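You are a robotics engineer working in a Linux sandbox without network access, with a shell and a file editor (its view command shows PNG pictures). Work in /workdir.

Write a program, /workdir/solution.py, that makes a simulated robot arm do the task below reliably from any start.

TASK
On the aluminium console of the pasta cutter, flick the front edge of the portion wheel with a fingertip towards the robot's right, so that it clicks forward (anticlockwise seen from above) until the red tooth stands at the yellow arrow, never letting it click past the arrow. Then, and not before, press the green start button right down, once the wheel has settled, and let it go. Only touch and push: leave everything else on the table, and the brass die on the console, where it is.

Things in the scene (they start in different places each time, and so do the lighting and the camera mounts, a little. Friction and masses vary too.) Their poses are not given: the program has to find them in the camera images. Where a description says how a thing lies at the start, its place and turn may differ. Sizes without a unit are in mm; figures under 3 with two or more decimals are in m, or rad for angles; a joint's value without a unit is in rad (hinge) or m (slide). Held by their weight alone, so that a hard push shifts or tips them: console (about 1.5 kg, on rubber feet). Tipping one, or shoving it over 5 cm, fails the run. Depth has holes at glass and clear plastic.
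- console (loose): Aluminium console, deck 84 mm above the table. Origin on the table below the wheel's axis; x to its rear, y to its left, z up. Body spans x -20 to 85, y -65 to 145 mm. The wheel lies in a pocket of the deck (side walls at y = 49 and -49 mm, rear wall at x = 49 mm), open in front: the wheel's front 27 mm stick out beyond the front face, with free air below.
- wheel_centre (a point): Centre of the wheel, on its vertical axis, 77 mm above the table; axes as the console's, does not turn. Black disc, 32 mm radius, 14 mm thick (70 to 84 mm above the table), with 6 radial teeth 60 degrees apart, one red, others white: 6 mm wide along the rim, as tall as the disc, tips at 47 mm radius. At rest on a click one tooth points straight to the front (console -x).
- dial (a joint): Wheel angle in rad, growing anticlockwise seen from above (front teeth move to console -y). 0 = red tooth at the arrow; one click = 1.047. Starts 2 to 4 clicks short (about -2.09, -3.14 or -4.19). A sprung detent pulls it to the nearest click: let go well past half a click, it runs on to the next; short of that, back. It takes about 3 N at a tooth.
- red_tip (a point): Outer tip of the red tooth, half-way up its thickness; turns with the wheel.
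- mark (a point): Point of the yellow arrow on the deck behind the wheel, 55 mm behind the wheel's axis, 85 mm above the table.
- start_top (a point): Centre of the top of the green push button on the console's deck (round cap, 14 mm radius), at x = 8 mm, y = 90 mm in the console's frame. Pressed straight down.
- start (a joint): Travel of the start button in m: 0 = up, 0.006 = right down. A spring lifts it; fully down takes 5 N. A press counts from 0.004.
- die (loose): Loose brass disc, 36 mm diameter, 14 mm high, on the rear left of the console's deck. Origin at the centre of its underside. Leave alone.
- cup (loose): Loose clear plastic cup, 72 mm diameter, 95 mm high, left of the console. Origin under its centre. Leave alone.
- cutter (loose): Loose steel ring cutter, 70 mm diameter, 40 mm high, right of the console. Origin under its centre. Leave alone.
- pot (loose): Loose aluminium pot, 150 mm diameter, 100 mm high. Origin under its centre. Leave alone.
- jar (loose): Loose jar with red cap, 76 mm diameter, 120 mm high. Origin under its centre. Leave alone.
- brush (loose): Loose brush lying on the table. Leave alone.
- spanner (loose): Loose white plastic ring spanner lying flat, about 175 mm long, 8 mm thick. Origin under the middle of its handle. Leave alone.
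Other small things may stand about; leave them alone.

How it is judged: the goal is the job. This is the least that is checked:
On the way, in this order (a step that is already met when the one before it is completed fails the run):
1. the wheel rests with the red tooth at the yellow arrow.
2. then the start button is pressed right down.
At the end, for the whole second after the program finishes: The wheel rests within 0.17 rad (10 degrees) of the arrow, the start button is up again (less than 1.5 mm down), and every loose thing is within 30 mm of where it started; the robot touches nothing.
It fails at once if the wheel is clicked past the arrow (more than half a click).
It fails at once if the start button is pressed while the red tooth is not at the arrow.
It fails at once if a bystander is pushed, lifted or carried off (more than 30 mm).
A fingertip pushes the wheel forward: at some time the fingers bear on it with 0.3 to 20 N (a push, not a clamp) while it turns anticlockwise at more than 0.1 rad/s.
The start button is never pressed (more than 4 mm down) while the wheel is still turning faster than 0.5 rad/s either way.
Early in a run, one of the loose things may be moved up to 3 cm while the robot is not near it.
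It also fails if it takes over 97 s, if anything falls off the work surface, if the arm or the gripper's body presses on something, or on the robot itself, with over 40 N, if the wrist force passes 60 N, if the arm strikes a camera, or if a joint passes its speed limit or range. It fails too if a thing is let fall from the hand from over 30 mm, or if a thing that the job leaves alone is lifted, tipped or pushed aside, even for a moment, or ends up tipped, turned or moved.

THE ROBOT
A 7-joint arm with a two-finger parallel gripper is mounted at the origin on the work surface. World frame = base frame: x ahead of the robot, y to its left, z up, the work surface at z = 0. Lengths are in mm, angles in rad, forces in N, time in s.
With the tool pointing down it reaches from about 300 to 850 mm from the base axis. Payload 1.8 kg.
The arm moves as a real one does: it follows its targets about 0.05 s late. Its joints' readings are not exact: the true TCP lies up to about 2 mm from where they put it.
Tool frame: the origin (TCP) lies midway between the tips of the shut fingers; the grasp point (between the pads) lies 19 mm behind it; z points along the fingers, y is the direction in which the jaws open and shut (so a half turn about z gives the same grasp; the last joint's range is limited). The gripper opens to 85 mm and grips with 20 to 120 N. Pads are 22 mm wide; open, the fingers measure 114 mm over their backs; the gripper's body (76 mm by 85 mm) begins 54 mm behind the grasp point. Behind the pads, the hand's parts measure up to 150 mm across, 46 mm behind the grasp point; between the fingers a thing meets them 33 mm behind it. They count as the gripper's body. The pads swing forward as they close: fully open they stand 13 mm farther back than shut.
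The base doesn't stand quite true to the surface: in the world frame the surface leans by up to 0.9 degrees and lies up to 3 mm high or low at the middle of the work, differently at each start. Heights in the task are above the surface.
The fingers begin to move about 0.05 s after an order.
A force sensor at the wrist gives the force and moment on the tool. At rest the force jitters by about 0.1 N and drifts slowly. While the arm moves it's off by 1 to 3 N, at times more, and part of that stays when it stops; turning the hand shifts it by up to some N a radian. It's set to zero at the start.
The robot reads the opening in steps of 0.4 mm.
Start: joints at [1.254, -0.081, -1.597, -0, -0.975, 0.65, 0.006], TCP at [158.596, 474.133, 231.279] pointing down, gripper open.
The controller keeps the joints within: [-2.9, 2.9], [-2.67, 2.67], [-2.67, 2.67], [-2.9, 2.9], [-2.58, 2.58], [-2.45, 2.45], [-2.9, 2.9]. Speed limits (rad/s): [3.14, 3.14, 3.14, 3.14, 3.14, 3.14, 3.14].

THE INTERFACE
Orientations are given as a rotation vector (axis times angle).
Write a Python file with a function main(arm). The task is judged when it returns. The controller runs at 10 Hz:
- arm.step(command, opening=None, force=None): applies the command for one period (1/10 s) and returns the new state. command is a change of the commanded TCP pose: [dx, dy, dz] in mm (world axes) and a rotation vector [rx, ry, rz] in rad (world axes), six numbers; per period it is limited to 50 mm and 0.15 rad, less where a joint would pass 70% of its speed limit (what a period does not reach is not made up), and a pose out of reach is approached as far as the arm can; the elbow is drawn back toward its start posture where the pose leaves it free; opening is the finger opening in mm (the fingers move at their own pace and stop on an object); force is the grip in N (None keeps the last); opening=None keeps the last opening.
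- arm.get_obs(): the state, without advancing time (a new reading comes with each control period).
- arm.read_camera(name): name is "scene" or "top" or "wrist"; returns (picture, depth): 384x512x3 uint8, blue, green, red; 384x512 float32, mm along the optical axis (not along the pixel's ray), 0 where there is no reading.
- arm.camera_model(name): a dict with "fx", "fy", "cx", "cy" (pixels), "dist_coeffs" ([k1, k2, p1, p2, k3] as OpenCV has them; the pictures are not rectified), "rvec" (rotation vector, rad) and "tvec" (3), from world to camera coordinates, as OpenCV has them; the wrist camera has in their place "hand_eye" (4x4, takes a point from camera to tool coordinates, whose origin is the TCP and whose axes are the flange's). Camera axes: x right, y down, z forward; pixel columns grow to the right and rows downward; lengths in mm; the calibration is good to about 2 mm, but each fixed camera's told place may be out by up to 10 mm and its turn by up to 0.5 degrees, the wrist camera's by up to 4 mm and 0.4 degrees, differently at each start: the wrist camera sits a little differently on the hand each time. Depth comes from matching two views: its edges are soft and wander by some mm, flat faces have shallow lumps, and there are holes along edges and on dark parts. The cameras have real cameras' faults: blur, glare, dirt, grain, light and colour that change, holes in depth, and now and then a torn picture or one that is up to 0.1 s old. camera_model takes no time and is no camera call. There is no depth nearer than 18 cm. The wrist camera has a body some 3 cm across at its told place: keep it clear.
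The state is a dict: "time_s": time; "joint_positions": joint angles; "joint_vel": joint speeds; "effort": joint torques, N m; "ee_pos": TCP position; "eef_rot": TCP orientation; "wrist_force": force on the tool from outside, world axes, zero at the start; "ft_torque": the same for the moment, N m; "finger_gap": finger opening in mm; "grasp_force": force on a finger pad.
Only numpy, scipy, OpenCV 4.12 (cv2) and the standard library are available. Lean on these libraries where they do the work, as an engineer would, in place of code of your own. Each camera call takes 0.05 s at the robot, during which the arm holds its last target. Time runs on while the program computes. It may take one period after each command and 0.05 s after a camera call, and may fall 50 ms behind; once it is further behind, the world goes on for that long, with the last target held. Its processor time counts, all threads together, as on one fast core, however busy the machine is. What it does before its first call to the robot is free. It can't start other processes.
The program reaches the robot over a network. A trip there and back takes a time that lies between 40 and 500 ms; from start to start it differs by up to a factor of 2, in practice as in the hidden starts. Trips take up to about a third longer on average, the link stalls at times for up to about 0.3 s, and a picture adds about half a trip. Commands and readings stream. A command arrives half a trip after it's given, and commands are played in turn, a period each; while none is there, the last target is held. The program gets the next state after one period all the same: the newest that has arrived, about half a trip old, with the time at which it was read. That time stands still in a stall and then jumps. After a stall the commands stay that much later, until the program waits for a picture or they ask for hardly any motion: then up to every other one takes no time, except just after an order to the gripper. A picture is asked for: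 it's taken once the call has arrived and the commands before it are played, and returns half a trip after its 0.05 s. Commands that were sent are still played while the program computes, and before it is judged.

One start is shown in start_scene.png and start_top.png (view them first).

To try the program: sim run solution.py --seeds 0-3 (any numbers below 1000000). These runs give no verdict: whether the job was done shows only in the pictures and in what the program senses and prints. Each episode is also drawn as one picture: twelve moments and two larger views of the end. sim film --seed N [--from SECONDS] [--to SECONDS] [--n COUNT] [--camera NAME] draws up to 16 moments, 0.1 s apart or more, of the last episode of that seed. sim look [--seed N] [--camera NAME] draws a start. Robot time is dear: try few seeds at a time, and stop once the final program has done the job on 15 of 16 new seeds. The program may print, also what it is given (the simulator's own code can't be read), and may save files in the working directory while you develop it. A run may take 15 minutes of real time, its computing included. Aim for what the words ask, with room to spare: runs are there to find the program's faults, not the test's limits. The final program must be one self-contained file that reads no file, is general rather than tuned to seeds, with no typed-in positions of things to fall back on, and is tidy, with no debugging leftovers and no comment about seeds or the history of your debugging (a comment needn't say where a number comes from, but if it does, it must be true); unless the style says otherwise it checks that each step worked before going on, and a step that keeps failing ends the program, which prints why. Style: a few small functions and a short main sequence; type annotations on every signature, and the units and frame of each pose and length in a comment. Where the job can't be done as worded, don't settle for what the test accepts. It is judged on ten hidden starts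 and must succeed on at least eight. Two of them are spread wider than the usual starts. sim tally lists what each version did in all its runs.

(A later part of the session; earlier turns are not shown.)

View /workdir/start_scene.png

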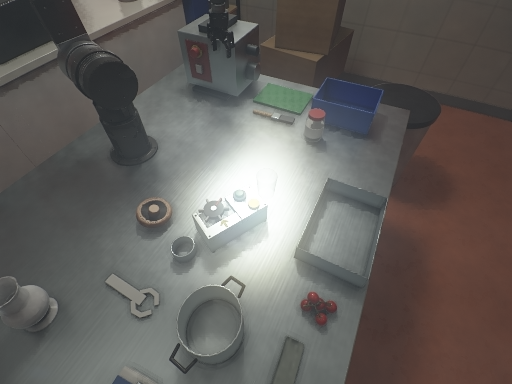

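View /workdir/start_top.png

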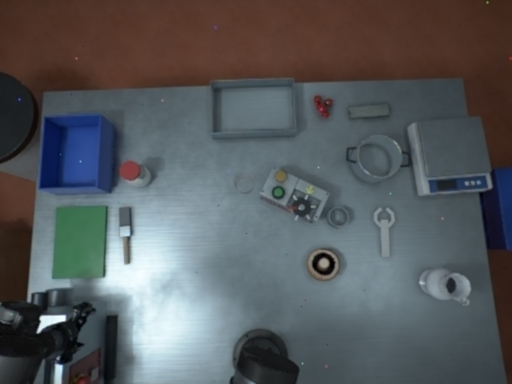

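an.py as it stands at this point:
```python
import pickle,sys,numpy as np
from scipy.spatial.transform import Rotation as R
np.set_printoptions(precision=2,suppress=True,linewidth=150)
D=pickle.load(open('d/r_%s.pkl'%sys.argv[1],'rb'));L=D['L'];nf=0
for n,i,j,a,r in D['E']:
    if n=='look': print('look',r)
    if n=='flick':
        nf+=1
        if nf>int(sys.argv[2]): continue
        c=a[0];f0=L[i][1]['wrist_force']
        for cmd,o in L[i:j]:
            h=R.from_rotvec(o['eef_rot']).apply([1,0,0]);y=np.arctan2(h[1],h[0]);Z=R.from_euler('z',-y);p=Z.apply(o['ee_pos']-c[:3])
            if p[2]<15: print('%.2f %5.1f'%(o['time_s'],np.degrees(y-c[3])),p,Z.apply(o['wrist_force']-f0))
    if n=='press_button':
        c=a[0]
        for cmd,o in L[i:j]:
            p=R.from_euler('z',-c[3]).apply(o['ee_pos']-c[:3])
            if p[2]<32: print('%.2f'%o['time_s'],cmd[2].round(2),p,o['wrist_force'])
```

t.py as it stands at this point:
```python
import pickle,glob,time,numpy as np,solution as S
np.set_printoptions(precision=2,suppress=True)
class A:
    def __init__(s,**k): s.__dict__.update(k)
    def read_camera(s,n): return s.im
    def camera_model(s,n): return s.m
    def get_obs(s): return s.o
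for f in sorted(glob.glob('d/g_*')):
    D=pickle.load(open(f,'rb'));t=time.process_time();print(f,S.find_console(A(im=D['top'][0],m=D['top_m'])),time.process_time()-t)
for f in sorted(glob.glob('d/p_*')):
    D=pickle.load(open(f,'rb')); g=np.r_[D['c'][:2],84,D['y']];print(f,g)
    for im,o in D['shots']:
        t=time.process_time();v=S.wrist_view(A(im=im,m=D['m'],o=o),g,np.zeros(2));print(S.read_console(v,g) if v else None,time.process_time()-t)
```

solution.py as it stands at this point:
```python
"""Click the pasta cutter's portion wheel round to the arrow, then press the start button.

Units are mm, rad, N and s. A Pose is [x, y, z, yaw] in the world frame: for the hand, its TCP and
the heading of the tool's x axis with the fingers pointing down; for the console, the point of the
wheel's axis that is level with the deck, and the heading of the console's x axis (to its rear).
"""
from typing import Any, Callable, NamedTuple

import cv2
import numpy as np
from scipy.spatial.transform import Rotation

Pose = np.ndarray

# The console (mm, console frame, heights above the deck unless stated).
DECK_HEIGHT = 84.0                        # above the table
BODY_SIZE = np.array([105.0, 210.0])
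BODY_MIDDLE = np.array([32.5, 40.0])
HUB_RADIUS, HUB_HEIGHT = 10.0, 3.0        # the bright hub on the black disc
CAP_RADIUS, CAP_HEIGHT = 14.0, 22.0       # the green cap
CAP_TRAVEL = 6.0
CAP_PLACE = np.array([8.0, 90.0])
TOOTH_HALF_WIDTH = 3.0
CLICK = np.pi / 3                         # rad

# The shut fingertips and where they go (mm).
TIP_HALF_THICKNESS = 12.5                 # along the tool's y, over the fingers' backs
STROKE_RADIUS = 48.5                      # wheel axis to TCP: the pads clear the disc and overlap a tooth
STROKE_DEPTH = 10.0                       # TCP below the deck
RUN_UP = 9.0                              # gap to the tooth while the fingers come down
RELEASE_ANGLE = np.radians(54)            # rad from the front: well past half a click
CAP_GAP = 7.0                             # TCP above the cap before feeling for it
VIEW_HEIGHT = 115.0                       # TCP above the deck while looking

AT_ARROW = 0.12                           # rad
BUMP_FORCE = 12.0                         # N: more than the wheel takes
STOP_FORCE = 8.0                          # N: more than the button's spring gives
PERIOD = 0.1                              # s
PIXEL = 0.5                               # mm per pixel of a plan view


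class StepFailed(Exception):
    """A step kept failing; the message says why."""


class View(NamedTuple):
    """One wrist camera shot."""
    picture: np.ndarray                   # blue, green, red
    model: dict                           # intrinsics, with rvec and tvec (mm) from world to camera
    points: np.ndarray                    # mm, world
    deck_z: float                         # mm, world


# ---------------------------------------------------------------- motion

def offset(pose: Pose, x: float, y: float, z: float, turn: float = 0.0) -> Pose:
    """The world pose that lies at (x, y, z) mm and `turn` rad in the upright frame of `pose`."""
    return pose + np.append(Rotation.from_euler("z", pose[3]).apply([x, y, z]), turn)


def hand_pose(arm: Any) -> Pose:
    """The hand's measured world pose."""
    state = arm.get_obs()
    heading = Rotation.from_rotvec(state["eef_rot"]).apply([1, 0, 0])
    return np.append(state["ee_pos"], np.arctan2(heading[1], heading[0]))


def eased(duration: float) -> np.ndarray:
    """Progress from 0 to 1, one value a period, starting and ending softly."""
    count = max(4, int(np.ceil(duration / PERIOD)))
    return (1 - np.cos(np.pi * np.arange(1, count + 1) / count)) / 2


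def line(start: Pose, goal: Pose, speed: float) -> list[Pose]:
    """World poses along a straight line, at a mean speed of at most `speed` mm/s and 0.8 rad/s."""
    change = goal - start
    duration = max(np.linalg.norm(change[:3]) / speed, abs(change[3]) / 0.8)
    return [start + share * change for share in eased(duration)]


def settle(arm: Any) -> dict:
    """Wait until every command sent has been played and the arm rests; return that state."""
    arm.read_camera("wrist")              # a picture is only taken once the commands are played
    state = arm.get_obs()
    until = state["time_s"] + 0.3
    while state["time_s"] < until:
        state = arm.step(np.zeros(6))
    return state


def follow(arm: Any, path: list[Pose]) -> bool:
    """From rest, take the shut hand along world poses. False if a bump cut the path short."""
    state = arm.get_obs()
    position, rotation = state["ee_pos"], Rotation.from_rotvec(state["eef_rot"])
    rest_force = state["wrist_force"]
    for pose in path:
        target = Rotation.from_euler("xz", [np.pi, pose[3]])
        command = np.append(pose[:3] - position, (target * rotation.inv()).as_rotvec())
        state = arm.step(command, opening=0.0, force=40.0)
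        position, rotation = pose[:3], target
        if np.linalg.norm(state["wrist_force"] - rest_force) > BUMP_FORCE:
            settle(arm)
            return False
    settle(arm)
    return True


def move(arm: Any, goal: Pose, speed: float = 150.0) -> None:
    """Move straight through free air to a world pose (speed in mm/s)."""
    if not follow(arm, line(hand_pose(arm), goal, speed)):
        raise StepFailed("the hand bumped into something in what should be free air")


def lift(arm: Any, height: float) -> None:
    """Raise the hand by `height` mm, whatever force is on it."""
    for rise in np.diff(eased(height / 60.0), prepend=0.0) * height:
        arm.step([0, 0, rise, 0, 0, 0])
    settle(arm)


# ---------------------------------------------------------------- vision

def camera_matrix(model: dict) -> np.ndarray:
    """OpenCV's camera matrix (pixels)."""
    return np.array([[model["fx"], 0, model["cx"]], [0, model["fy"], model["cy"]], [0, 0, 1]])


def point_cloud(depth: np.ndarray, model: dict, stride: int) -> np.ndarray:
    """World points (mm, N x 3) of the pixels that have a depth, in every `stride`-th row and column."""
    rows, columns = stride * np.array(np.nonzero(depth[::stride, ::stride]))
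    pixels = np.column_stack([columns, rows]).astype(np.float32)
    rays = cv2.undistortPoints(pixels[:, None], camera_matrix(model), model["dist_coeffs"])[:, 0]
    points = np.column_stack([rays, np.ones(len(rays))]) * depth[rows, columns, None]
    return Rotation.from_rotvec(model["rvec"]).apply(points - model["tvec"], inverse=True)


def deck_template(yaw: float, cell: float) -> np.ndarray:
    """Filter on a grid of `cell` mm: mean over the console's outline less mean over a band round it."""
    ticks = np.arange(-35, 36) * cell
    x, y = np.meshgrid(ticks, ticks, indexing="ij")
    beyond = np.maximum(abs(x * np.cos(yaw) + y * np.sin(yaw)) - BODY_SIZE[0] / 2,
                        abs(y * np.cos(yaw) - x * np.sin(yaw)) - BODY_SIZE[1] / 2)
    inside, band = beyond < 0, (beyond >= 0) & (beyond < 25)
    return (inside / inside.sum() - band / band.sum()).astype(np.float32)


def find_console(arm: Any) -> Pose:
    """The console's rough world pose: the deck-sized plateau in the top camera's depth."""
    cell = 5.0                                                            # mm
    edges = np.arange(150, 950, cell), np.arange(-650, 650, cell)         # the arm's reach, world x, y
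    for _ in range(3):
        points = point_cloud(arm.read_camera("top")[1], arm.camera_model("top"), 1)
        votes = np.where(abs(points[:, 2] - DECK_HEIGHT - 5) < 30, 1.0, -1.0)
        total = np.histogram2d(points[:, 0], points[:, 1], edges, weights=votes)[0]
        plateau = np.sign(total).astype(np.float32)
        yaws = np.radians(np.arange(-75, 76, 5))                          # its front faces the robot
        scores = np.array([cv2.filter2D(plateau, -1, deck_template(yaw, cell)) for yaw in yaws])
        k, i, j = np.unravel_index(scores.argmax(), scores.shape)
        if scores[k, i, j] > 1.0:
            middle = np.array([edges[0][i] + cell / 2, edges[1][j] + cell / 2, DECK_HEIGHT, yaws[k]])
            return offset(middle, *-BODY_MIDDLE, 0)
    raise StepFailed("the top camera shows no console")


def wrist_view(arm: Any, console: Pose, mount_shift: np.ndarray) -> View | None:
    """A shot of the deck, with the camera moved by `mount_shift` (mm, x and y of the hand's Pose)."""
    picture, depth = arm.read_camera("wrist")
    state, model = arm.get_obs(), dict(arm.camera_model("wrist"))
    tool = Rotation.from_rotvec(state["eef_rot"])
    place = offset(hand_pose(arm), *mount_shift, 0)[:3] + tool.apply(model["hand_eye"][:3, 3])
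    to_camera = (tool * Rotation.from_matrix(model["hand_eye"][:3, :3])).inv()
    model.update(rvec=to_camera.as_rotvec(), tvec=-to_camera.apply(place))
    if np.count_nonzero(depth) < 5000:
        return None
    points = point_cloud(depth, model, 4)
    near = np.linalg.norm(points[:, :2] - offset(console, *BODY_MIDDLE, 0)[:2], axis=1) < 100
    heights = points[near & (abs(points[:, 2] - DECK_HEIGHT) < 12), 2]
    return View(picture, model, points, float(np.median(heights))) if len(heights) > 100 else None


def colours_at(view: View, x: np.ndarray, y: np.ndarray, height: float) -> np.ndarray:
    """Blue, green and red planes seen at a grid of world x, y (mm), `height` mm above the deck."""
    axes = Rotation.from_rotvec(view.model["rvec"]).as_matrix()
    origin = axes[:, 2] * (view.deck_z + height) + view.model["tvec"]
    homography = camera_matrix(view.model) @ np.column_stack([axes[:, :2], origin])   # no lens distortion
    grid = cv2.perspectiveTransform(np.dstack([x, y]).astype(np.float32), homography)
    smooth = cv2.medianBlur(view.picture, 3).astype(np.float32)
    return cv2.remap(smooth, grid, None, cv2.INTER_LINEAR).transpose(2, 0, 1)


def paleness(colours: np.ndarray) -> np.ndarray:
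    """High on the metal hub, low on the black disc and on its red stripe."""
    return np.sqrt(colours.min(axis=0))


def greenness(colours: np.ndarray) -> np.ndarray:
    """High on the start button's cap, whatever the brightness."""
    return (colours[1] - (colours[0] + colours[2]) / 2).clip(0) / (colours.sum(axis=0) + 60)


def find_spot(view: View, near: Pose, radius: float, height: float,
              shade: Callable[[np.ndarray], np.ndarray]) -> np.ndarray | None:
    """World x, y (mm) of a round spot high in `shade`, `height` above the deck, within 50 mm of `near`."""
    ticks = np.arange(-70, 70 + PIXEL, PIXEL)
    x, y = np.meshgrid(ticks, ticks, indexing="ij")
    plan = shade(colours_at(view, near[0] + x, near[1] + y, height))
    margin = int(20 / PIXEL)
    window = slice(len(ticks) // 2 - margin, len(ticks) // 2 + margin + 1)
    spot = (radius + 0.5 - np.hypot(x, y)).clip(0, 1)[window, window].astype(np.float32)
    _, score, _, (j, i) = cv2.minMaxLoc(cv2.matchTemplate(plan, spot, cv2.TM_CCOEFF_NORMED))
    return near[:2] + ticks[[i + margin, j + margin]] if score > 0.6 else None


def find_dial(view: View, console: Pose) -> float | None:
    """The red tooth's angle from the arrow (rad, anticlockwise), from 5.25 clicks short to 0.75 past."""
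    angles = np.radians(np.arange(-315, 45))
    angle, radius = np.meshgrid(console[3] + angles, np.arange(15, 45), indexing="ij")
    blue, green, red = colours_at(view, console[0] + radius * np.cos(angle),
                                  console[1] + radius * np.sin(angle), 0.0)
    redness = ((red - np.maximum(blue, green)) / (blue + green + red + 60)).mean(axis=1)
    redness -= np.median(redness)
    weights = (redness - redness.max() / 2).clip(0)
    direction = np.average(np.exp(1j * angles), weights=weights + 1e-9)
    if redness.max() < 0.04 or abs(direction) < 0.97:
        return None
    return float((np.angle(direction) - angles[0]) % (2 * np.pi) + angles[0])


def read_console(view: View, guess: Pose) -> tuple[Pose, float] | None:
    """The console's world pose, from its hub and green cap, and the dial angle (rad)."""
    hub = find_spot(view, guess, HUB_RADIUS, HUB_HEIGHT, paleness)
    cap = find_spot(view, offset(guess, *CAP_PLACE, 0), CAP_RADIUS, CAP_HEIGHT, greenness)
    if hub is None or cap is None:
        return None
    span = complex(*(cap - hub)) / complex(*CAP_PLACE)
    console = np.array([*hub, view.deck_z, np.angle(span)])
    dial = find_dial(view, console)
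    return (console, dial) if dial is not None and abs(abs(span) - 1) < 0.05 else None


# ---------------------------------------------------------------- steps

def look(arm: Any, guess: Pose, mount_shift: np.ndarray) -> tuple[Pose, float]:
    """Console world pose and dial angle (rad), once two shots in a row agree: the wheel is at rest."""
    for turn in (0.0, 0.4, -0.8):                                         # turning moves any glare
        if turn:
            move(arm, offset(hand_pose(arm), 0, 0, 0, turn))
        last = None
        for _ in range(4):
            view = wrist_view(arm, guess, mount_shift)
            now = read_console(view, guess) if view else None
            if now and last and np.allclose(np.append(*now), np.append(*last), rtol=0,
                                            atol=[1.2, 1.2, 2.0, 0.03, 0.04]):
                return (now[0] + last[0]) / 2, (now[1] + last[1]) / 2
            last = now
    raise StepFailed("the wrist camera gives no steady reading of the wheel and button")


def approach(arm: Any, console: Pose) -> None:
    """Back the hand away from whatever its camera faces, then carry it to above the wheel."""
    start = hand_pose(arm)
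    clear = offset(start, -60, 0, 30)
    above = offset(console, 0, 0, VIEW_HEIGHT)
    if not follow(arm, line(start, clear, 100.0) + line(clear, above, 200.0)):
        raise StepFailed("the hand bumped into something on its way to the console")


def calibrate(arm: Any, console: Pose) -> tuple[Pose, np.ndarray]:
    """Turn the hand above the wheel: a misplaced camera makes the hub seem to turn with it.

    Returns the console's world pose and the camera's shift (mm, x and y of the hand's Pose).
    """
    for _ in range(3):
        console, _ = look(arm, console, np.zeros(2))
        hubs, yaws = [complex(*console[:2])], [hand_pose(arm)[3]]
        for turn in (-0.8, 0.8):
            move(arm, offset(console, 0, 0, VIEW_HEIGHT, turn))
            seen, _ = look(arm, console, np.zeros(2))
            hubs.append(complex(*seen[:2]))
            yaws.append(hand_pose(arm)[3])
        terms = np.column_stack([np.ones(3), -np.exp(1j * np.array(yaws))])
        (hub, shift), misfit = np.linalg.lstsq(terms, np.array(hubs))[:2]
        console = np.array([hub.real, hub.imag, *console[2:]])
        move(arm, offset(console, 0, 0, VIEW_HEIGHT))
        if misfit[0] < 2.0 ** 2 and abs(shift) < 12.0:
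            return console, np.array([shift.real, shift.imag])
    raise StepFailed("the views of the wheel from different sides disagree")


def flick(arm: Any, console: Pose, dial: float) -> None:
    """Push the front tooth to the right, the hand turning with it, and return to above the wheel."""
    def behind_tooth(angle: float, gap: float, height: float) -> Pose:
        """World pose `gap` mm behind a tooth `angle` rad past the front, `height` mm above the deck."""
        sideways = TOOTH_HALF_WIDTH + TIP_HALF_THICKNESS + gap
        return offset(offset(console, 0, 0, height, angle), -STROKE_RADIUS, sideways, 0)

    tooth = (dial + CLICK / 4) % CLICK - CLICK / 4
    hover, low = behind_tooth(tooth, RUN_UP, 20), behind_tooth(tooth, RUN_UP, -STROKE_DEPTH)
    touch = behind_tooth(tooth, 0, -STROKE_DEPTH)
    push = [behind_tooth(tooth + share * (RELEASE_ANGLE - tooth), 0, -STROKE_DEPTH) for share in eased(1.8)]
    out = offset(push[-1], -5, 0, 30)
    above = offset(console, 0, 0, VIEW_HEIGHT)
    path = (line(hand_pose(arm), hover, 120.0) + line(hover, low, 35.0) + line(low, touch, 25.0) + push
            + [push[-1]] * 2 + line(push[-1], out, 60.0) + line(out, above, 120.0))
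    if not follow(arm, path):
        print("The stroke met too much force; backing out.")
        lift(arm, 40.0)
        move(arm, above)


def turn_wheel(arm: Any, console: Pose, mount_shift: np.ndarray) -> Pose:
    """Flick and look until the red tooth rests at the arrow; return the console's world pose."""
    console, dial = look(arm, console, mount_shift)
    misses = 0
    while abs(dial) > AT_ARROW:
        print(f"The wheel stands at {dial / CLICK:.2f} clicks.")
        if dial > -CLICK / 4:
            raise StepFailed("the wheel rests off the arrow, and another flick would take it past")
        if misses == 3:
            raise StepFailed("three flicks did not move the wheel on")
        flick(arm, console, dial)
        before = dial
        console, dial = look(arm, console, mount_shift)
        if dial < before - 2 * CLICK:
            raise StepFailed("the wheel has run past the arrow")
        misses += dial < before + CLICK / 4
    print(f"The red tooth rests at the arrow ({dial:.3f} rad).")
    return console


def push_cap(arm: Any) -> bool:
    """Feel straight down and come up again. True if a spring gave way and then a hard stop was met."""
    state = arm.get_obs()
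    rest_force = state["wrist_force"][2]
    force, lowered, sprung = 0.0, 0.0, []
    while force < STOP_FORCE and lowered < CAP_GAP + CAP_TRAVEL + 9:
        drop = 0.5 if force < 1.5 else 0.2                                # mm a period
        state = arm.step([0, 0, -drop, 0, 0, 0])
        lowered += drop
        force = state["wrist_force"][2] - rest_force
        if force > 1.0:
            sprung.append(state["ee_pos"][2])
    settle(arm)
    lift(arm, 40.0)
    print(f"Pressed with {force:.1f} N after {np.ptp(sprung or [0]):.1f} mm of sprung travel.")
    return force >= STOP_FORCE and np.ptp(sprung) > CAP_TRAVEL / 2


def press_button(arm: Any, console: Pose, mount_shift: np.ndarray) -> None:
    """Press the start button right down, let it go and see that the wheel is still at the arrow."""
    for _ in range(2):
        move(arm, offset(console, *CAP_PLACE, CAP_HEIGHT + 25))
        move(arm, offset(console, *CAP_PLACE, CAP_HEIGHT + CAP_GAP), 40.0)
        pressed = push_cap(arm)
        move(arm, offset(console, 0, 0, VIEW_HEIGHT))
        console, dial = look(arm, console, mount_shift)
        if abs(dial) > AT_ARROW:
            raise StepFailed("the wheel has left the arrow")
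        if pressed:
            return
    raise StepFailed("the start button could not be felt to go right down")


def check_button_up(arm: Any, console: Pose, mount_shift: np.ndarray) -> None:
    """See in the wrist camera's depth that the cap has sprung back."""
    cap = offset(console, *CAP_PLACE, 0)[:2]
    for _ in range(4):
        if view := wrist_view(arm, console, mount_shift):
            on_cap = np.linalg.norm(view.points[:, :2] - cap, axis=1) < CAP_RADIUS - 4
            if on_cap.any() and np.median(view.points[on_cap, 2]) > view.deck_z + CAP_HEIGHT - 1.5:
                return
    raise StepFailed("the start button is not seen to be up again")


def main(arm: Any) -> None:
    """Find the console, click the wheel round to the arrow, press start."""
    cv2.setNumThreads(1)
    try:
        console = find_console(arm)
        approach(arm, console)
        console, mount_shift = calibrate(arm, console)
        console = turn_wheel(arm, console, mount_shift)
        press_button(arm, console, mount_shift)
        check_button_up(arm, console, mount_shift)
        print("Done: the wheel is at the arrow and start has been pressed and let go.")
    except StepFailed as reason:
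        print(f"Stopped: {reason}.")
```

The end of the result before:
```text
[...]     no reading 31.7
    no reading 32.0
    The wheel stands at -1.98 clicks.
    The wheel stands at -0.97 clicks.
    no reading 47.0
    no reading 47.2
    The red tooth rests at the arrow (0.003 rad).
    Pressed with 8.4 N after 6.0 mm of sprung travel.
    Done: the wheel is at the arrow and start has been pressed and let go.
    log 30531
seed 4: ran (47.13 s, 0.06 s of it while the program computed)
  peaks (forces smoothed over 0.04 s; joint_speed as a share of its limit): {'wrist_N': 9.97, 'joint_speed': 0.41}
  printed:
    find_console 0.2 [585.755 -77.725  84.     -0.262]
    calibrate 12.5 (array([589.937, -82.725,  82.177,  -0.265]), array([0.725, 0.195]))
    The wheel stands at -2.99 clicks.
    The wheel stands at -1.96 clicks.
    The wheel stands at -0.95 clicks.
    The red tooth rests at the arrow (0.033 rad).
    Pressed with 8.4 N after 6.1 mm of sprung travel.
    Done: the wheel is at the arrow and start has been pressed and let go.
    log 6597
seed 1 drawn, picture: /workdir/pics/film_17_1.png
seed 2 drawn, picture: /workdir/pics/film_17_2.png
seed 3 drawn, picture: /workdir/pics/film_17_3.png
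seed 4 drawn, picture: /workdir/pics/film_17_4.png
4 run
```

```bash
cd /workdir; cat > sc.py <<'E'
import pickle,glob,sys,numpy as np,cv2,solution as S
np.set_printoptions(precision=2,suppress=True,linewidth=200)
mm=cv2.minMaxLoc; sc=[]
def spy(x): r=mm(x); sc.append(r[1]); return r
cv2.minMaxLoc=spy
bad=[]
for f in sorted(glob.glob('d/r_*')):
    D=pickle.load(open(f,'rb')); rows=[]
    for pic,m,z,g,r0 in D['V']:
        v=S.View(pic,m,None,z); sc.clear(); r=S.read_console(v,g); rows.append(sc[:2])
        if r is None: bad.append(pic); print('   fail',np.array(sc))
        elif r0 is not None and (abs(r[0][:2]-r0[0][:2]).max()>1.1 or abs(r[1]-r0[1])>.03): print('   diff',r,r0)
    rows=np.array(rows); print(f,len(rows),'min',rows.min(0),'med',np.median(rows,0))
if bad:
    bad=(bad[::max(1,len(bad)//6)]+[bad[0]*0]*6)[:6]; cv2.imwrite('m.png',np.vstack([np.hstack(bad[:3]),np.hstack(bad[3:])]))
E
python3 sc.py; python3 an.py 27869 2 | head -90
```

View /workdir/m.png

```text
d/r_13597.pkl 16 min [0.9  0.92] med [0.98 0.96]
d/r_19042.pkl 12 min [0.88 0.89] med [0.97 0.94]
d/r_27869.pkl 18 min [0.93 0.84] med [0.97 0.89]
   fail [0.97 1.  ]
   fail [0.97 1.  ]
   fail [0.98 1.  ]
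   fail [0.98 1.  ]
   fail [0.98 1.  ]
   fail [0.98 1.  ]
   fail [0.97 1.  ]
   fail [0.98 1.  ]
   fail [0.98 1.  ]
   fail [0.98 1.  ]
   fail [0.98 1.  ]
   fail [0.98 1.  ]
d/r_30531.pkl 35 min [0.97 0.89] med [0.98 0.94]
d/r_6597.pkl 16 min [0.95 0.9 ] med [0.96 0.93]
look (array([465.82, 128.22,  84.42,   0.7 ]), -3.625264847181729)
look (array([466.82, 130.72,  84.49,   0.7 ]), -3.6125555975094317)
look (array([466.82, 125.22,  84.42,   0.7 ]), -3.6485606037060263)
look (array([469.52, 128.01,  84.45,   0.7 ]), -3.623950364175368)
13.09  32.3 [-47.89  23.04   9.48] [1.38 0.12 0.05]
13.20  32.3 [-48.46  24.08   2.49] [0.06 0.01 0.74]
13.28  32.3 [-48.57  24.28  -2.07] [ 1.05 -0.58  0.03]
13.41  32.3 [-48.64  24.45  -7.24] [-0.18 -0.36 -0.38]
13.50  32.3 [-48.69  24.47  -9.42] [ 0.27 -0.04  0.1 ]
13.61  32.4 [-48.58  24.35 -10.08] [-0.02 -0.34  0.33]
13.71  32.4 [-48.87  24.16 -11.56] [0.15 0.31 0.06]
13.81  32.4 [-49.72  22.07 -13.41] [-0.42 -0.6  -0.9 ]
13.91  32.4 [-48.95  17.2  -12.  ] [ 0.09 -1.1   0.02]
14.01  32.4 [-48.83  15.98 -11.17] [ 0.06 -0.28 -0.17]
14.11  32.7 [-48.64  15.88 -10.7 ] [ 0.24 -0.17  0.21]
14.18  33.0 [-48.74  15.99 -10.41] [ 0.05 -0.74  0.69]
14.28  33.8 [-48.48  15.45 -10.05] [ 0.09 -0.09  0.49]
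14.40  35.1 [-48.44  15.35  -9.97] [ 0.28 -0.    0.44]
14.51  36.6 [-48.5   15.42 -10.01] [ 0.77  0.25 -0.54]
14.60  38.0 [-48.53  15.41 -10.02] [ 0.71 -0.45 -0.3 ]
14.69  39.6 [-48.54  15.39 -10.02] [-0.02 -0.41  0.01]
14.78  41.1 [-48.55  15.37 -10.05] [ 0.26 -0.84 -0.29]
14.88  43.1 [-48.57  15.39 -10.08] [ 0.1  -0.58  0.93]
15.01  45.5 [-48.58  15.39 -10.1 ] [-0.62 -0.31  0.62]
15.10  47.1 [-48.6   15.4  -10.13] [-0.66 -0.04  0.33]
15.19  48.7 [-48.58  15.42 -10.15] [-0.21  0.11 -0.67]
15.28  50.1 [-48.6   15.43 -10.13] [ 0.63 -0.07 -0.37]
15.41  51.7 [-48.61  15.4  -10.08] [-0.01 -0.71  0.36]
15.48  52.5 [-48.59  15.4  -10.04] [-0.26 -0.25  0.38]
15.53  52.9 [-48.6   15.39 -10.04] [ 0.35 -0.17  0.05]
15.70  53.8 [-48.59  15.37 -10.  ] [-0.26 -0.15 -0.34]
15.79  54.0 [-48.54  15.45  -9.99] [ 0.23 -0.28 -0.11]
15.90  54.0 [-48.54  15.43  -9.97] [ 0.16 -0.21  0.04]
16.00  54.0 [-48.58  15.45  -9.99] [-0.   -0.16 -0.13]
16.10  54.0 [-48.8   15.59  -9.41] [-0.17  0.19 -0.32]
16.18  54.0 [-49.47  15.15  -6.96] [ 0.87  0.22 -0.65]
16.29  54.0 [-50.79  15.25   1.71] [ 0.76 -0.5   0.25]
16.40  54.0 [-52.1   14.33  11.6 ] [ 0.53 -0.42  0.43]
look (array([469.27, 128.01,  84.33,   0.7 ]), -3.1191305594864476)
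20.23   1.3 [-46.93  23.68  13.45] [1.11 0.77 0.48]
20.33   1.3 [-47.84  24.13   7.13] [-0.09 -0.04 -0.18]
20.43   1.3 [-48.19  24.29   1.23] [ 1.08  0.34 -0.98]
20.52   1.3 [-48.32  24.33  -3.4 ] [0.58 0.27 0.1 ]
20.62   1.3 [-48.36  24.38  -7.23] [-0.64 -0.42 -0.24]
20.73   1.3 [-48.37  24.4   -9.5 ] [-0.02 -0.2   0.12]
20.83   1.3 [-48.17  24.36 -10.01] [-0.3  -0.13  0.48]
20.92   1.5 [-48.02  24.4  -10.49] [-0.36  0.51  0.01]
21.03   1.5 [-49.83  21.66 -12.65] [ 0.13  0.16 -0.34]
21.12   1.4 [-49.77  18.26 -12.73] [ 0.28 -0.08  0.01]
21.23   1.5 [-49.09  16.89 -11.61] [ 0.3   1.77 -2.29]
21.33   2.1 [-49.15  16.92 -11.2 ] [ 0.85  2.69 -2.35]
21.42   3.1 [-49.13  16.75 -10.67] [ 0.39  2.93 -0.78]
21.53   5.5 [-49.1   16.57 -10.45] [-0.29  3.7  -0.54]
21.62   8.0 [-49.06  16.48 -10.42] [-0.67  2.37 -1.59]
21.73  11.3 [-49.08  16.45 -10.45] [-0.68  1.57  0.73]
21.82  15.1 [-49.06  16.36 -10.43] [0.21 2.03 0.44]
21.93  19.6 [-49.02  16.21 -10.4 ] [ 0.7   1.46 -1.29]
22.03  24.1 [-48.96  15.96 -10.32] [ 0.25  1.42 -1.09]
22.10  27.1 [-48.9   15.73 -10.28] [ 0.81  0.87 -0.14]
22.20  31.7 [-48.71  15.29 -10.14] [0.17 0.31 0.16]
22.33  37.5 [-48.52  14.47  -9.95] [ 0.19 -0.19  0.84]
22.43  41.3 [-48.58  14.35  -9.91] [-0.18 -0.91 -0.06]
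22.52  45.0 [-48.7   14.41  -9.99] [-0.13 -0.15  0.43]
22.63  48.4 [-48.8   14.37 -10.03] [-0.38  0.1   0.59]
22.70  50.1 [-48.82  14.46 -10.05] [-0.61  0.05  0.29]
22.83  52.6 [-48.92  14.4  -10.1 ] [ 0.64 -0.61  0.38]
22.93  53.6 [-48.93  14.66 -10.05] [ 0.73 -0.8   0.43]
23.02  54.0 [-48.88  14.89  -9.99] [ 0.75 -0.41  0.13]
23.12  54.0 [-48.87  14.95  -9.96] [ 0.62 -0.38  0.16]
23.23  54.0 [-48.87  15.08  -9.95] [ 0.52 -0.58  0.06]
23.33  54.0 [-49.17  14.94  -8.8 ] [ 0.98  0.25 -0.05]
23.42  54.0 [-50.08  15.04  -4.62] [ 0.85 -0.14 -0.46]
23.53  54.0 [-51.55  14.49   5.9 ] [ 0.1  -0.36 -0.39]
23.63  54.0 [-52.74  13.96  14.37] [-0.14  0.63  0.04]
look (array([469.27, 128.01,  84.4 ,   0.7 ]), -2.0641051861433546)
look (array([469.52, 128.01,  84.39,   0.7 ]), -1.0198194199073614)
look (array([469.52, 128.01,  84.57,   0.7 ]), -0.00043827739935142773)
look (array([469.52, 128.01,  84.46,   0.7 ]), -0.0038737969928428484)
42.54 0.0 [ 8.18 89.58 29.15] [-0.17  0.41  0.25]
42.62 0.0 [ 8.15 89.56 29.16] [-0.1   0.05  0.  ]
42.74 0.0 [ 8.12 89.54 29.15] [-0.24  0.3   0.07]
42.85 0.0 [ 8.09 89.58 28.97] [-0.36 -0.35 -0.11]
42.95 -0.5 [ 8.03 89.57 28.87] [-0.37  0.12 -0.18]
43.05 -0.5 [ 8.03 89.59 28.84] [-0.43 -0.28 -0.13]
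43.14 -0.5 [ 7.9  89.61 28.6 ] [-0.49  0.06 -0.14]
43.25 -0.5 [ 8.5  89.46 28.37] [-0.39  0.27 -0.32]
43.34 -0.5 [ 8.88 89.38 28.25] [-0.56  0.16 -0.13]
43.45 -0.5 [ 9.03 89.34 27.8 ] [-0.46  0.26 -0.48]
43.54 -0.5 [ 8.53 89.45 26.93] [-0.88  0.16 -0.26]
43.65 -0.5 [ 8.35 89.5  26.2 ] [ 0.02 -0.21 -0.03]
```

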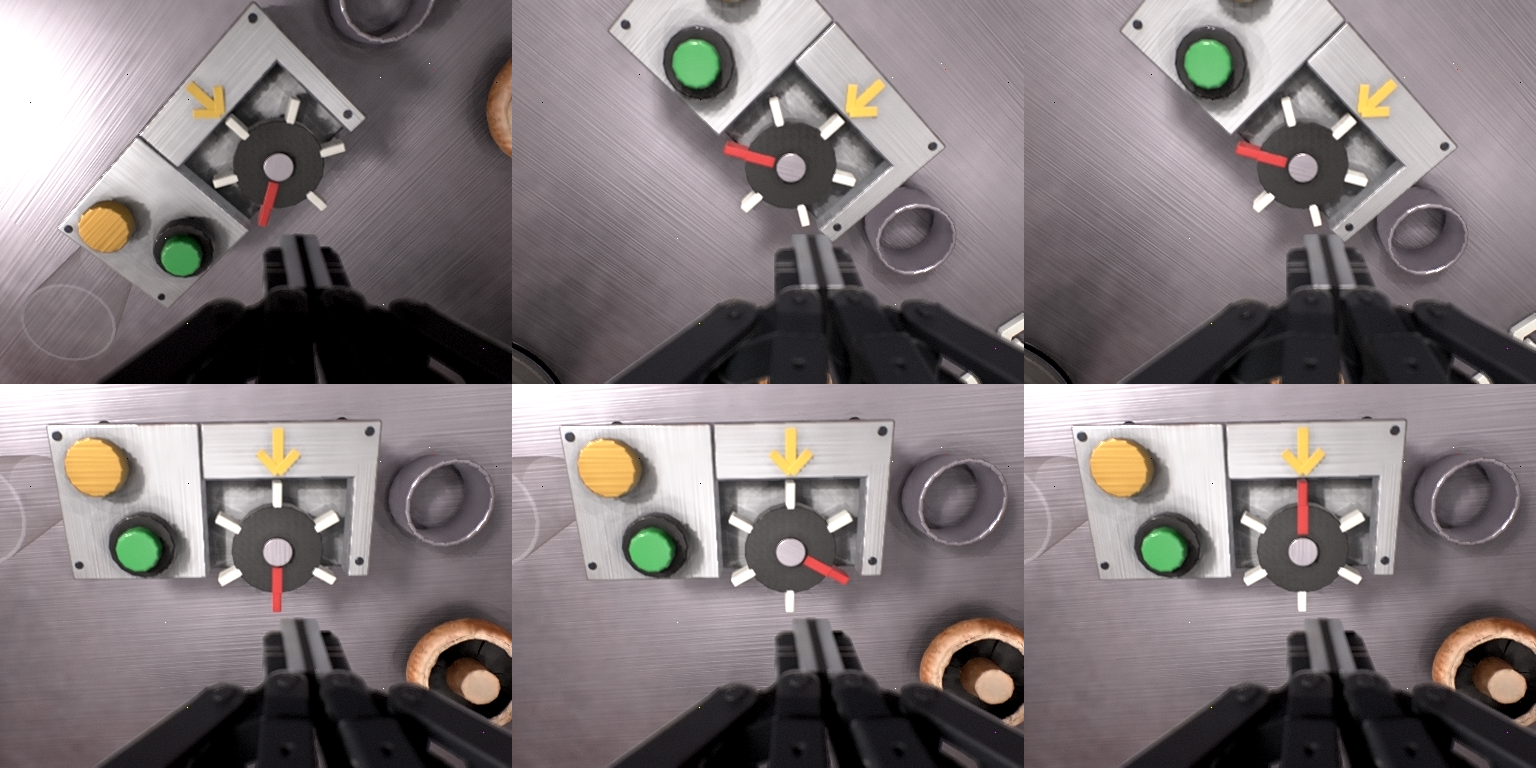

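```bash
cd /workdir; python3 - <<'E'
s=open('solution.py').read()
def R(a,b):
    global s
    assert a in s,a
    s=s.replace(a,b)
R('''    _, score, _, (j, i) = cv2.minMaxLoc(cv2.matchTemplate(plan, spot, cv2.TM_CCOEFF_NORMED))
''','''    likeness = cv2.matchTemplate(plan, spot, cv2.TM_CCOEFF_NORMED)
    contrast = cv2.matchTemplate(plan, spot, cv2.TM_CCOEFF)
    likeness[contrast <= 0.15 * contrast.max()] = 0                       # meaningless on flat patches
    _, score, _, (j, i) = cv2.minMaxLoc(likeness)
''')
open('solution.py','w').write(s)
E
python3 sc.py; python3 t.py | tail -18; cat solution.py wrap.txt > dev.py; sim run dev.py --seeds 10-17 | grep -v "stands at\|drawn"; python3 sc.py
```

```text
d/r_13597.pkl 16 min [0.9  0.92] med [0.98 0.96]
d/r_19042.pkl 12 min [0.88 0.89] med [0.97 0.94]
d/r_27869.pkl 18 min [0.93 0.84] med [0.97 0.89]
d/r_30531.pkl 35 min [0.97 0.89] med [0.98 0.94]
d/r_6597.pkl 16 min [0.95 0.9 ] med [0.96 0.93]
d/p_19042.pkl [ 573.62 -116.61   84.     -0.41]
(array([ 569.12, -117.11,   86.65,   -0.44]), -2.070196575529428) 0.04641030799999957
(array([ 568.12, -117.11,   86.04,   -0.45]), -2.058583922483895) 0.04653055100000003
(array([ 569.12, -117.11,   86.4 ,   -0.43]), -2.0935145658883565) 0.04634976999999996
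None 0.04460158000000014
(array([ 570.12, -120.61,   86.29,   -0.43]), -2.0751046549177627) 0.04528137000000054
d/p_27869.pkl [460.61 139.88  84.     0.68]
(array([466.11, 127.88,  84.5 ,   0.69]), -3.640456387340575) 0.04546854899999975
(array([466.11, 128.38,  84.63,   0.69]), -3.633044233485049) 0.04546649899999977
(array([466.11, 128.88,  84.67,   0.7 ]), -3.633562203455221) 0.045443941000000265
(array([469.61, 131.88,  84.74,   0.69]), -3.598197869922598) 0.04489315999999999
(array([468.61, 123.88,  84.61,   0.71]), -3.6719554503162053) 0.045586611000000055
d/p_36540.pkl [557.84 -55.84  84.     0.26]
(array([560.84, -55.84,  88.54,   0.29]), -2.0600379213131457) 0.04548378100000061
(array([560.34, -55.84,  87.52,   0.3 ]), -2.079583938458031) 0.044889079999999915
(array([560.84, -55.84,  87.75,   0.3 ]), -2.0774741388438724) 0.047102801000000305
(array([559.84, -53.84,  88.33,   0.24]), -2.0003978336694064) 0.04530008000000052
(array([562.84, -55.84,  88.11,   0.3 ]), -2.0862721693912962) 0.0449624609999999
seed 10: ran (48.87 s, 0.07 s of it while the program computed)
  peaks (forces smoothed over 0.04 s; joint_speed as a share of its limit): {'wrist_N': 10.52, 'joint_speed': 0.4}
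  printed:
    find_console 0.3 [ 521.892 -147.251   84.      -0.698]
    calibrate 13.6 (array([ 524.041, -156.283,   82.031,   -0.712]), array([ 3.381, -2.386]))
    The red tooth rests at the arrow (0.031 rad).
    Pressed with 8.3 N after 6.1 mm of sprung travel.
    Done: the wheel is at the arrow and start has been pressed and let go.
    log 32769
seed 11: ran (57.38 s, 0.06 s of it while the program computed)
  peaks (forces smoothed over 0.04 s; joint_speed as a share of its limit): {'wrist_N': 10.95, 'joint_speed': 0.41}
  printed:
    find_console 0.3 [503.279 -93.972  84.     -0.349]
    calibrate 13.2 (array([ 510.645, -100.085,   78.37 ,   -0.364]), array([4.759, 2.297]))
    The red tooth rests at the arrow (0.032 rad).
    Pressed with 8.5 N after 6.1 mm of sprung travel.
    Done: the wheel is at the arrow and start has been pressed and let go.
    log 5984
seed 12: ran (49.89 s, 0.07 s of it while the program computed)
  peaks (forces smoothed over 0.04 s; joint_speed as a share of its limit): {'wrist_N': 11.49, 'joint_speed': 0.41}
  printed:
    find_console 0.3 [468.548  13.751  84.     -0.175]
    calibrate 12.7 (array([468.332,   4.785,  86.731,  -0.175]), array([-0.304, -0.435]))
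    The red tooth rests at the arrow (0.035 rad).
    Pressed with 8.9 N after 6.1 mm of sprung travel.
    Done: the wheel is at the arrow and start has been pressed and let go.
    log 2474
seed 13: ran (59.63 s, 0.07 s of it while the program computed)
  peaks (forces smoothed over 0.04 s; joint_speed as a share of its limit): {'wrist_N': 10.8, 'joint_speed': 0.41}
  printed:
    find_console 0.3 [608.548 -26.249  84.     -0.175]
    calibrate 14.2 (array([600.78 , -35.589,  82.567,  -0.17 ]), array([1.556, 3.125]))
    The red tooth rests at the arrow (0.009 rad).
    Pressed with 8.0 N after 5.7 mm of sprung travel.
    Done: the wheel is at the arrow and start has been pressed and let go.
    log 12779
seed 14: ran (47.61 s, 0.06 s of it while the program computed)
  peaks (forces smoothed over 0.04 s; joint_speed as a share of its limit): {'wrist_N': 11.24, 'joint_speed': 0.43}
  printed:
    find_console 0.3 [523.821  36.093  84.      0.611]
    calibrate 12.2 (array([517.668,  24.926,  82.935,   0.564]), array([2.675, 0.987]))
    The red tooth rests at the arrow (0.030 rad).
    Pressed with 8.8 N after 5.9 mm of sprung travel.
    Done: the wheel is at the arrow and start has been pressed and let go.
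    log 7038
seed 15: ran (47.68 s, 0.07 s of it while the program computed)
  peaks (forces smoothed over 0.04 s; joint_speed as a share of its limit): {'wrist_N': 10.16, 'joint_speed': 0.4}
  printed:
    find_console 0.3 [512.935  48.375  84.     -0.611]
    calibrate 12.3 (array([504.991,  40.933,  83.943,  -0.63 ]), array([ 0.896, -3.639]))
    The red tooth rests at the arrow (0.015 rad).
    Pressed with 8.3 N after 6.0 mm of sprung travel.
    Done: the wheel is at the arrow and start has been pressed and let go.
    log 1431
seed 16: ran (51.7 s, 0.06 s of it while the program computed)
  peaks (forces smoothed over 0.04 s; joint_speed as a share of its limit): {'wrist_N': 13.14, 'joint_speed': 0.42}
  printed:
    find_console 0.4 [499.95   67.513  84.      0.436]
    calibrate 13.5 (array([500.747,  71.096,  87.281,   0.395]), array([3.608, 0.019]))
    The red tooth rests at the arrow (0.035 rad).
    Pressed with 11.0 N after 6.1 mm of sprung travel.
    Done: the wheel is at the arrow and start has been pressed and let go.
    log 54214
seed 17: ran (13.81 s, 0.07 s of it while the program computed)
  peaks (forces smoothed over 0.04 s; joint_speed as a share of its limit): {'wrist_N': 2.7, 'joint_speed': 0.39}
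  printed:
    find_console 0.2 [518.61  -60.18   84.      0.087]
    no reading 7.2
    no reading 7.4
    no reading 7.7
    no reading 7.9
    no reading 9.2
    no reading 9.4
    no reading 9.6
    no reading 9.9
    no reading 11.8
    no reading 12.0
    no reading 12.2
    no reading 12.4
    Stopped: the wrist camera gives no steady reading of the wheel and button.
    log 23281
8 run
d/r_12779.pkl 18 min [0.96 0.82] med [0.97 0.89]
d/r_13597.pkl 16 min [0.9  0.92] med [0.98 0.96]
d/r_1431.pkl 16 min [0.94 0.89] med [0.97 0.92]
d/r_19042.pkl 12 min [0.88 0.89] med [0.97 0.94]
   fail [0.92 0.88]
   fail [0.93 0.88]
   fail [0.94 0.89]
   fail [0.94 0.87]
   fail [0.94 0.85]
   fail [0.95 0.87]
   fail [0.95 0.89]
   fail [0.95 0.87]
   fail [0.91 0.84]
   fail [0.92 0.81]
   fail [0.95 0.81]
   fail [0.95 0.85]
d/r_23281.pkl 14 min [0.91 0.81] med [0.94 0.87]
d/r_2474.pkl 16 min [0.94 0.87] med [0.96 0.91]
d/r_27869.pkl 18 min [0.93 0.84] med [0.97 0.89]
d/r_30531.pkl 35 min [0.97 0.89] med [0.98 0.94]
d/r_32769.pkl 16 min [0.95 0.92] med [0.96 0.92]
d/r_54214.pkl 16 min [0.88 0.88] med [0.94 0.94]
d/r_5984.pkl 18 min [0.95 0.88] med [0.97 0.93]
d/r_6597.pkl 16 min [0.95 0.9 ] med [0.96 0.93]
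d/r_7038.pkl 16 min [0.96 0.88] med [0.97 0.93]
```

View /workdir/m.png

```bash
cd /workdir; python3 - <<'E'
import pickle,numpy as np,solution as S
np.set_printoptions(precision=2,suppress=True)
D=pickle.load(open('d/r_23281.pkl','rb'))
for pic,m,z,g,r in D['V']:
    v=S.View(pic,m,None,z);h=S.find_spot(v,g,10,3,S.paleness);c=S.find_spot(v,S.offset(g,8,90,0),14,22,S.greenness);sp=complex(*(c-h))/complex(8,90)
    print(z,g,h,c,abs(sp),np.angle(sp),S.find_dial(v,np.r_[h,z,np.angle(sp)]))
E
```

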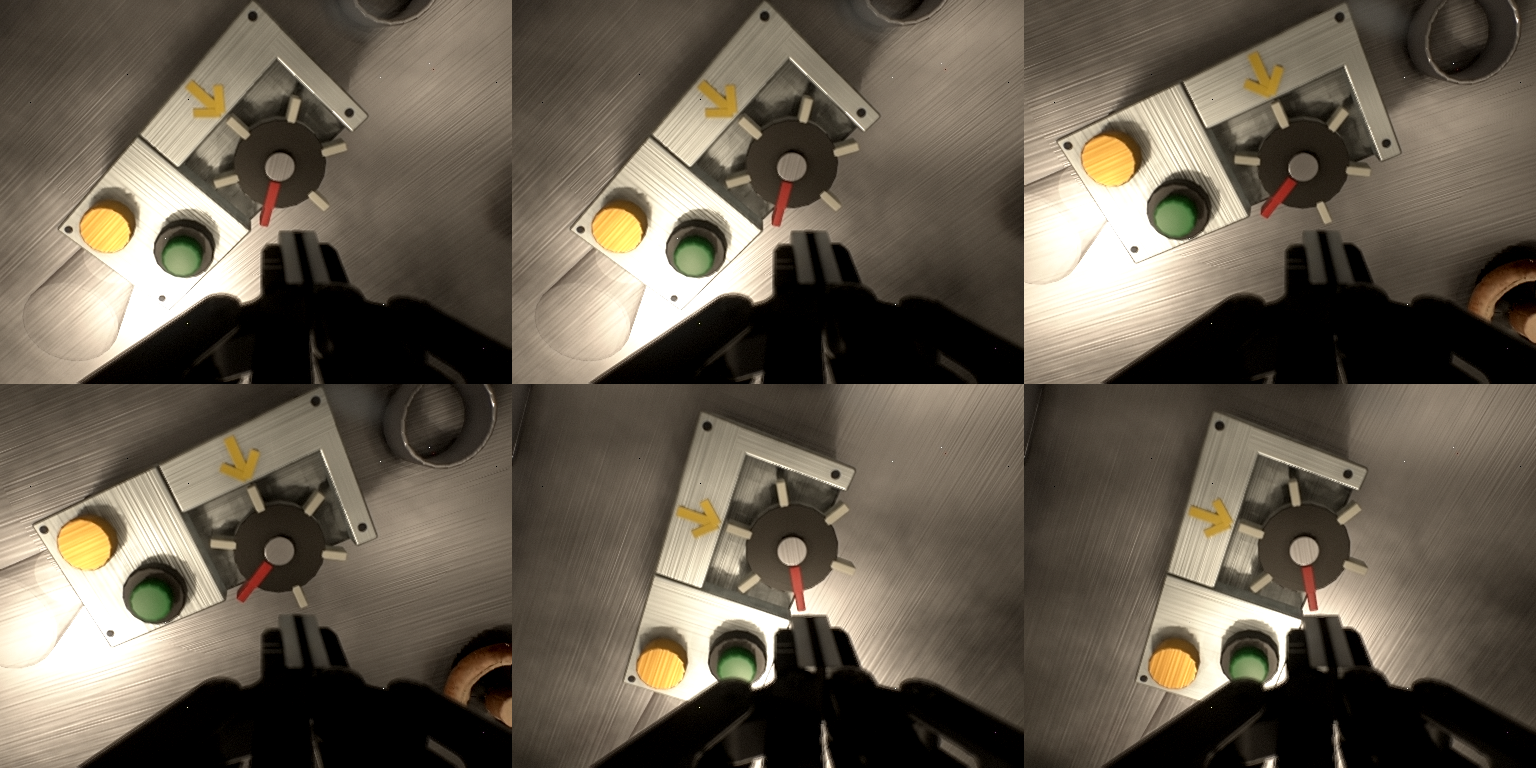

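```text
85.45174906013756 [518.61 -60.18  84.     0.09] [528.11 -68.18] [529.74  20.17] 0.9780295679366634 0.0702600737880685 -4.180733194989707
85.2322140901882 [518.61 -60.18  84.     0.09] [527.61 -68.68] [529.74  20.17] 0.9836791530867299 0.06473892764013568 -4.1907776030175095
85.0889141939578 [527.86 -68.43  85.34   0.07] [527.36 -68.93] [574.77  42.9 ] 1.3443600909645272 -0.31231859251126887 -3.793366112702393
85.02100470310556 [527.86 -68.43  85.34   0.07] [527.36 -68.93] [574.77  42.9 ] 1.3443600909645272 -0.31231859251126887 -3.7931634339995997
85.05386402066173 [527.86 -68.43  85.34   0.07] [527.36 -68.93] [574.27  43.4 ] 1.3473145252813796 -0.3069339950747742 -3.7967968588696435
85.08572513874248 [527.86 -68.43  85.34   0.07] [527.36 -68.93] [574.27  43.9 ] 1.3524225696020251 -0.3053572388897865 -3.7998336394473844
85.1448374588563 [527.86 -68.43  85.34   0.07] [527.86 -68.43] [574.77  45.9 ] 1.3677665750782142 -0.30069768654386236 -3.798549542586046
85.10528535514742 [527.86 -68.43  85.34   0.07] [527.86 -68.43] [575.27  45.4 ] 1.3647666650725194 -0.3059880778148718 -3.792794476142368
85.0979301173652 [527.86 -68.43  85.34   0.07] [527.86 -68.43] [575.27  45.4 ] 1.3647666650725194 -0.3059880778148718 -3.7918461453426513
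85.14024676227511 [527.86 -68.43  85.34   0.07] [527.86 -68.93] [574.77  45.4 ] 1.3677665750782142 -0.30069768654386236 -3.798277671055887
84.96805921332562 [527.86 -68.43  85.34   0.07] [526.86 -68.93] [572.27  42.9 ] 1.335875928199636 -0.2970626712723993 -3.8050679281279667
84.89624722761022 [527.86 -68.43  85.34   0.07] [526.86 -68.93] [572.27  42.9 ] 1.335875928199636 -0.2970626712723993 -3.804544864235136
84.96539332278687 [527.86 -68.43  85.34   0.07] [526.86 -68.93] [529.27  16.4 ] 0.9448158586103322 0.06040477869179252 -4.162519982501898
84.98891072616146 [527.86 -68.43  85.34   0.07] [526.86 -68.93] [572.77  40.9 ] 1.3175179066573994 -0.307275146069489 -3.791608886425
```

```bash
cd /workdir; python3 - <<'E'
s=open('solution.py').read()
def R(a,b):
    global s
    assert a in s,a
    s=s.replace(a,b)
R('''    """High on the start button's cap, whatever the brightness."""
    return (colours[1] - (colours[0] + colours[2]) / 2).clip(0) / (colours.sum(axis=0) + 60)
''','''    """High on the start button's cap, whatever the brightness and the colour of the light."""
    tint = np.median((colours + 1) / (colours.mean(axis=0) + 1), axis=(1, 2))      # most of the scene is grey
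    blue, green, red = colours / tint[:, None, None]
    return ((green - np.maximum(blue, red)) / (blue + green + red + 60)).clip(0, 0.08)
''')
R('''def find_spot(view: View, near: Pose, radius: float, height: float,
              shade''','''def find_spot(view: View, near: Pose, reach: float, radius: float, height: float,
              shade''')
R('''within 50 mm of `near`."""
    ticks = np.arange(-70, 70 + PIXEL, PIXEL)''','''within `reach` of `near`."""
    ticks = np.arange(-reach - 20, reach + 20 + PIXEL, PIXEL)''')
R('''    hub = find_spot(view, guess, HUB_RADIUS, HUB_HEIGHT, paleness)
    cap = find_spot(view, offset(guess, *CAP_PLACE, 0), CAP_RADIUS, CAP_HEIGHT, greenness)
    if hub is None or cap is None:
        return None
''','''    hub = find_spot(view, guess, 55.0, HUB_RADIUS, HUB_HEIGHT, paleness)
    if hub is None:
        return None
    cap = find_spot(view, offset(np.append(hub, guess[2:]), *CAP_PLACE, 0), 28.0, CAP_RADIUS, CAP_HEIGHT, greenness)
    if cap is None:
        return None
''')
R("abs(abs(span) - 1) < 0.05","abs(abs(span) - 1) < 0.07")
open('solution.py','w').write(s)
E
python3 sc.py | grep -v diff; cat > aug.py <<'E'
import pickle,glob,numpy as np,cv2,solution as S
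np.set_printoptions(precision=3,suppress=True)
cv2.setNumThreads(1);rng=np.random.default_rng(0);n=0;fail=0;E=[]
for f in sorted(glob.glob('d/r_*')):
    D=pickle.load(open(f,'rb'));Y=[]
    for pic,m,z,g,_ in D['V'][::2]:
        r=S.read_console(S.View(pic,m,None,z),g); Y.append(r[0][3])
        for k in range(3):
            gain=rng.uniform(.8,1.2,3)*np.exp(rng.uniform(-1,.5)); p=pic*gain; p=p+(p.mean(2,keepdims=True)-p)*rng.uniform(0,.4)+rng.uniform(0,30)
            p=np.clip(cv2.GaussianBlur(p,(0,0),rng.uniform(.3,1.5))+rng.normal(0,rng.uniform(1,7),p.shape),0,255).astype('u1')
            q=S.read_console(S.View(p,m,None,z),g+np.r_[rng.uniform(-30,30,2),0,rng.uniform(-.15,.15)]); n+=1
            if q is None: fail+=1; print('fail',f,gain)
            else: E.append(np.append(*q)-np.append(*r))
    print(f,'yaw spread',np.ptp(Y).round(3))
print(n,fail,np.abs(E).max(0),np.std(E,0))
E
python3 aug.py
```

```text
d/r_12779.pkl 18 min [0.96 0.88] med [0.97 0.91]
d/r_13597.pkl 16 min [0.9  0.88] med [0.98 0.93]
d/r_1431.pkl 16 min [0.94 0.82] med [0.97 0.87]
d/r_19042.pkl 12 min [0.88 0.9 ] med [0.97 0.9 ]
d/r_23281.pkl 14 min [0.91 0.84] med [0.94 0.89]
d/r_2474.pkl 16 min [0.94 0.77] med [0.96 0.82]
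d/r_27869.pkl 18 min [0.93 0.76] med [0.97 0.94]
d/r_30531.pkl 35 min [0.97 0.8 ] med [0.98 0.86]
d/r_32769.pkl 16 min [0.95 0.85] med [0.96 0.88]
d/r_54214.pkl 16 min [0.88 0.83] med [0.94 0.88]
d/r_5984.pkl 18 min [0.95 0.77] med [0.97 0.84]
d/r_6597.pkl 16 min [0.95 0.79] med [0.96 0.86]
d/r_7038.pkl 16 min [0.96 0.77] med [0.97 0.83]
d/r_12779.pkl yaw spread 0.017
d/r_13597.pkl yaw spread 0.012
fail d/r_1431.pkl [1.633 1.611 1.685]
d/r_1431.pkl yaw spread 0.01
fail d/r_19042.pkl [1.371 1.296 1.332]
d/r_19042.pkl yaw spread 0.019
d/r_23281.pkl yaw spread 0.016
d/r_2474.pkl yaw spread 0.014
fail d/r_27869.pkl [1.801 1.23  1.476]
fail d/r_27869.pkl [1.228 1.209 1.033]
d/r_27869.pkl yaw spread 0.014
fail d/r_30531.pkl [1.799 1.898 1.515]
d/r_30531.pkl yaw spread 0.015
d/r_32769.pkl yaw spread 0.017
d/r_54214.pkl yaw spread 0.013
d/r_5984.pkl yaw spread 0.01
d/r_6597.pkl yaw spread 0.014
d/r_7038.pkl yaw spread 0.013
342 5 [0.508 0.56  0.    0.024 0.062] [0.192 0.201 0.    0.005 0.009]
```

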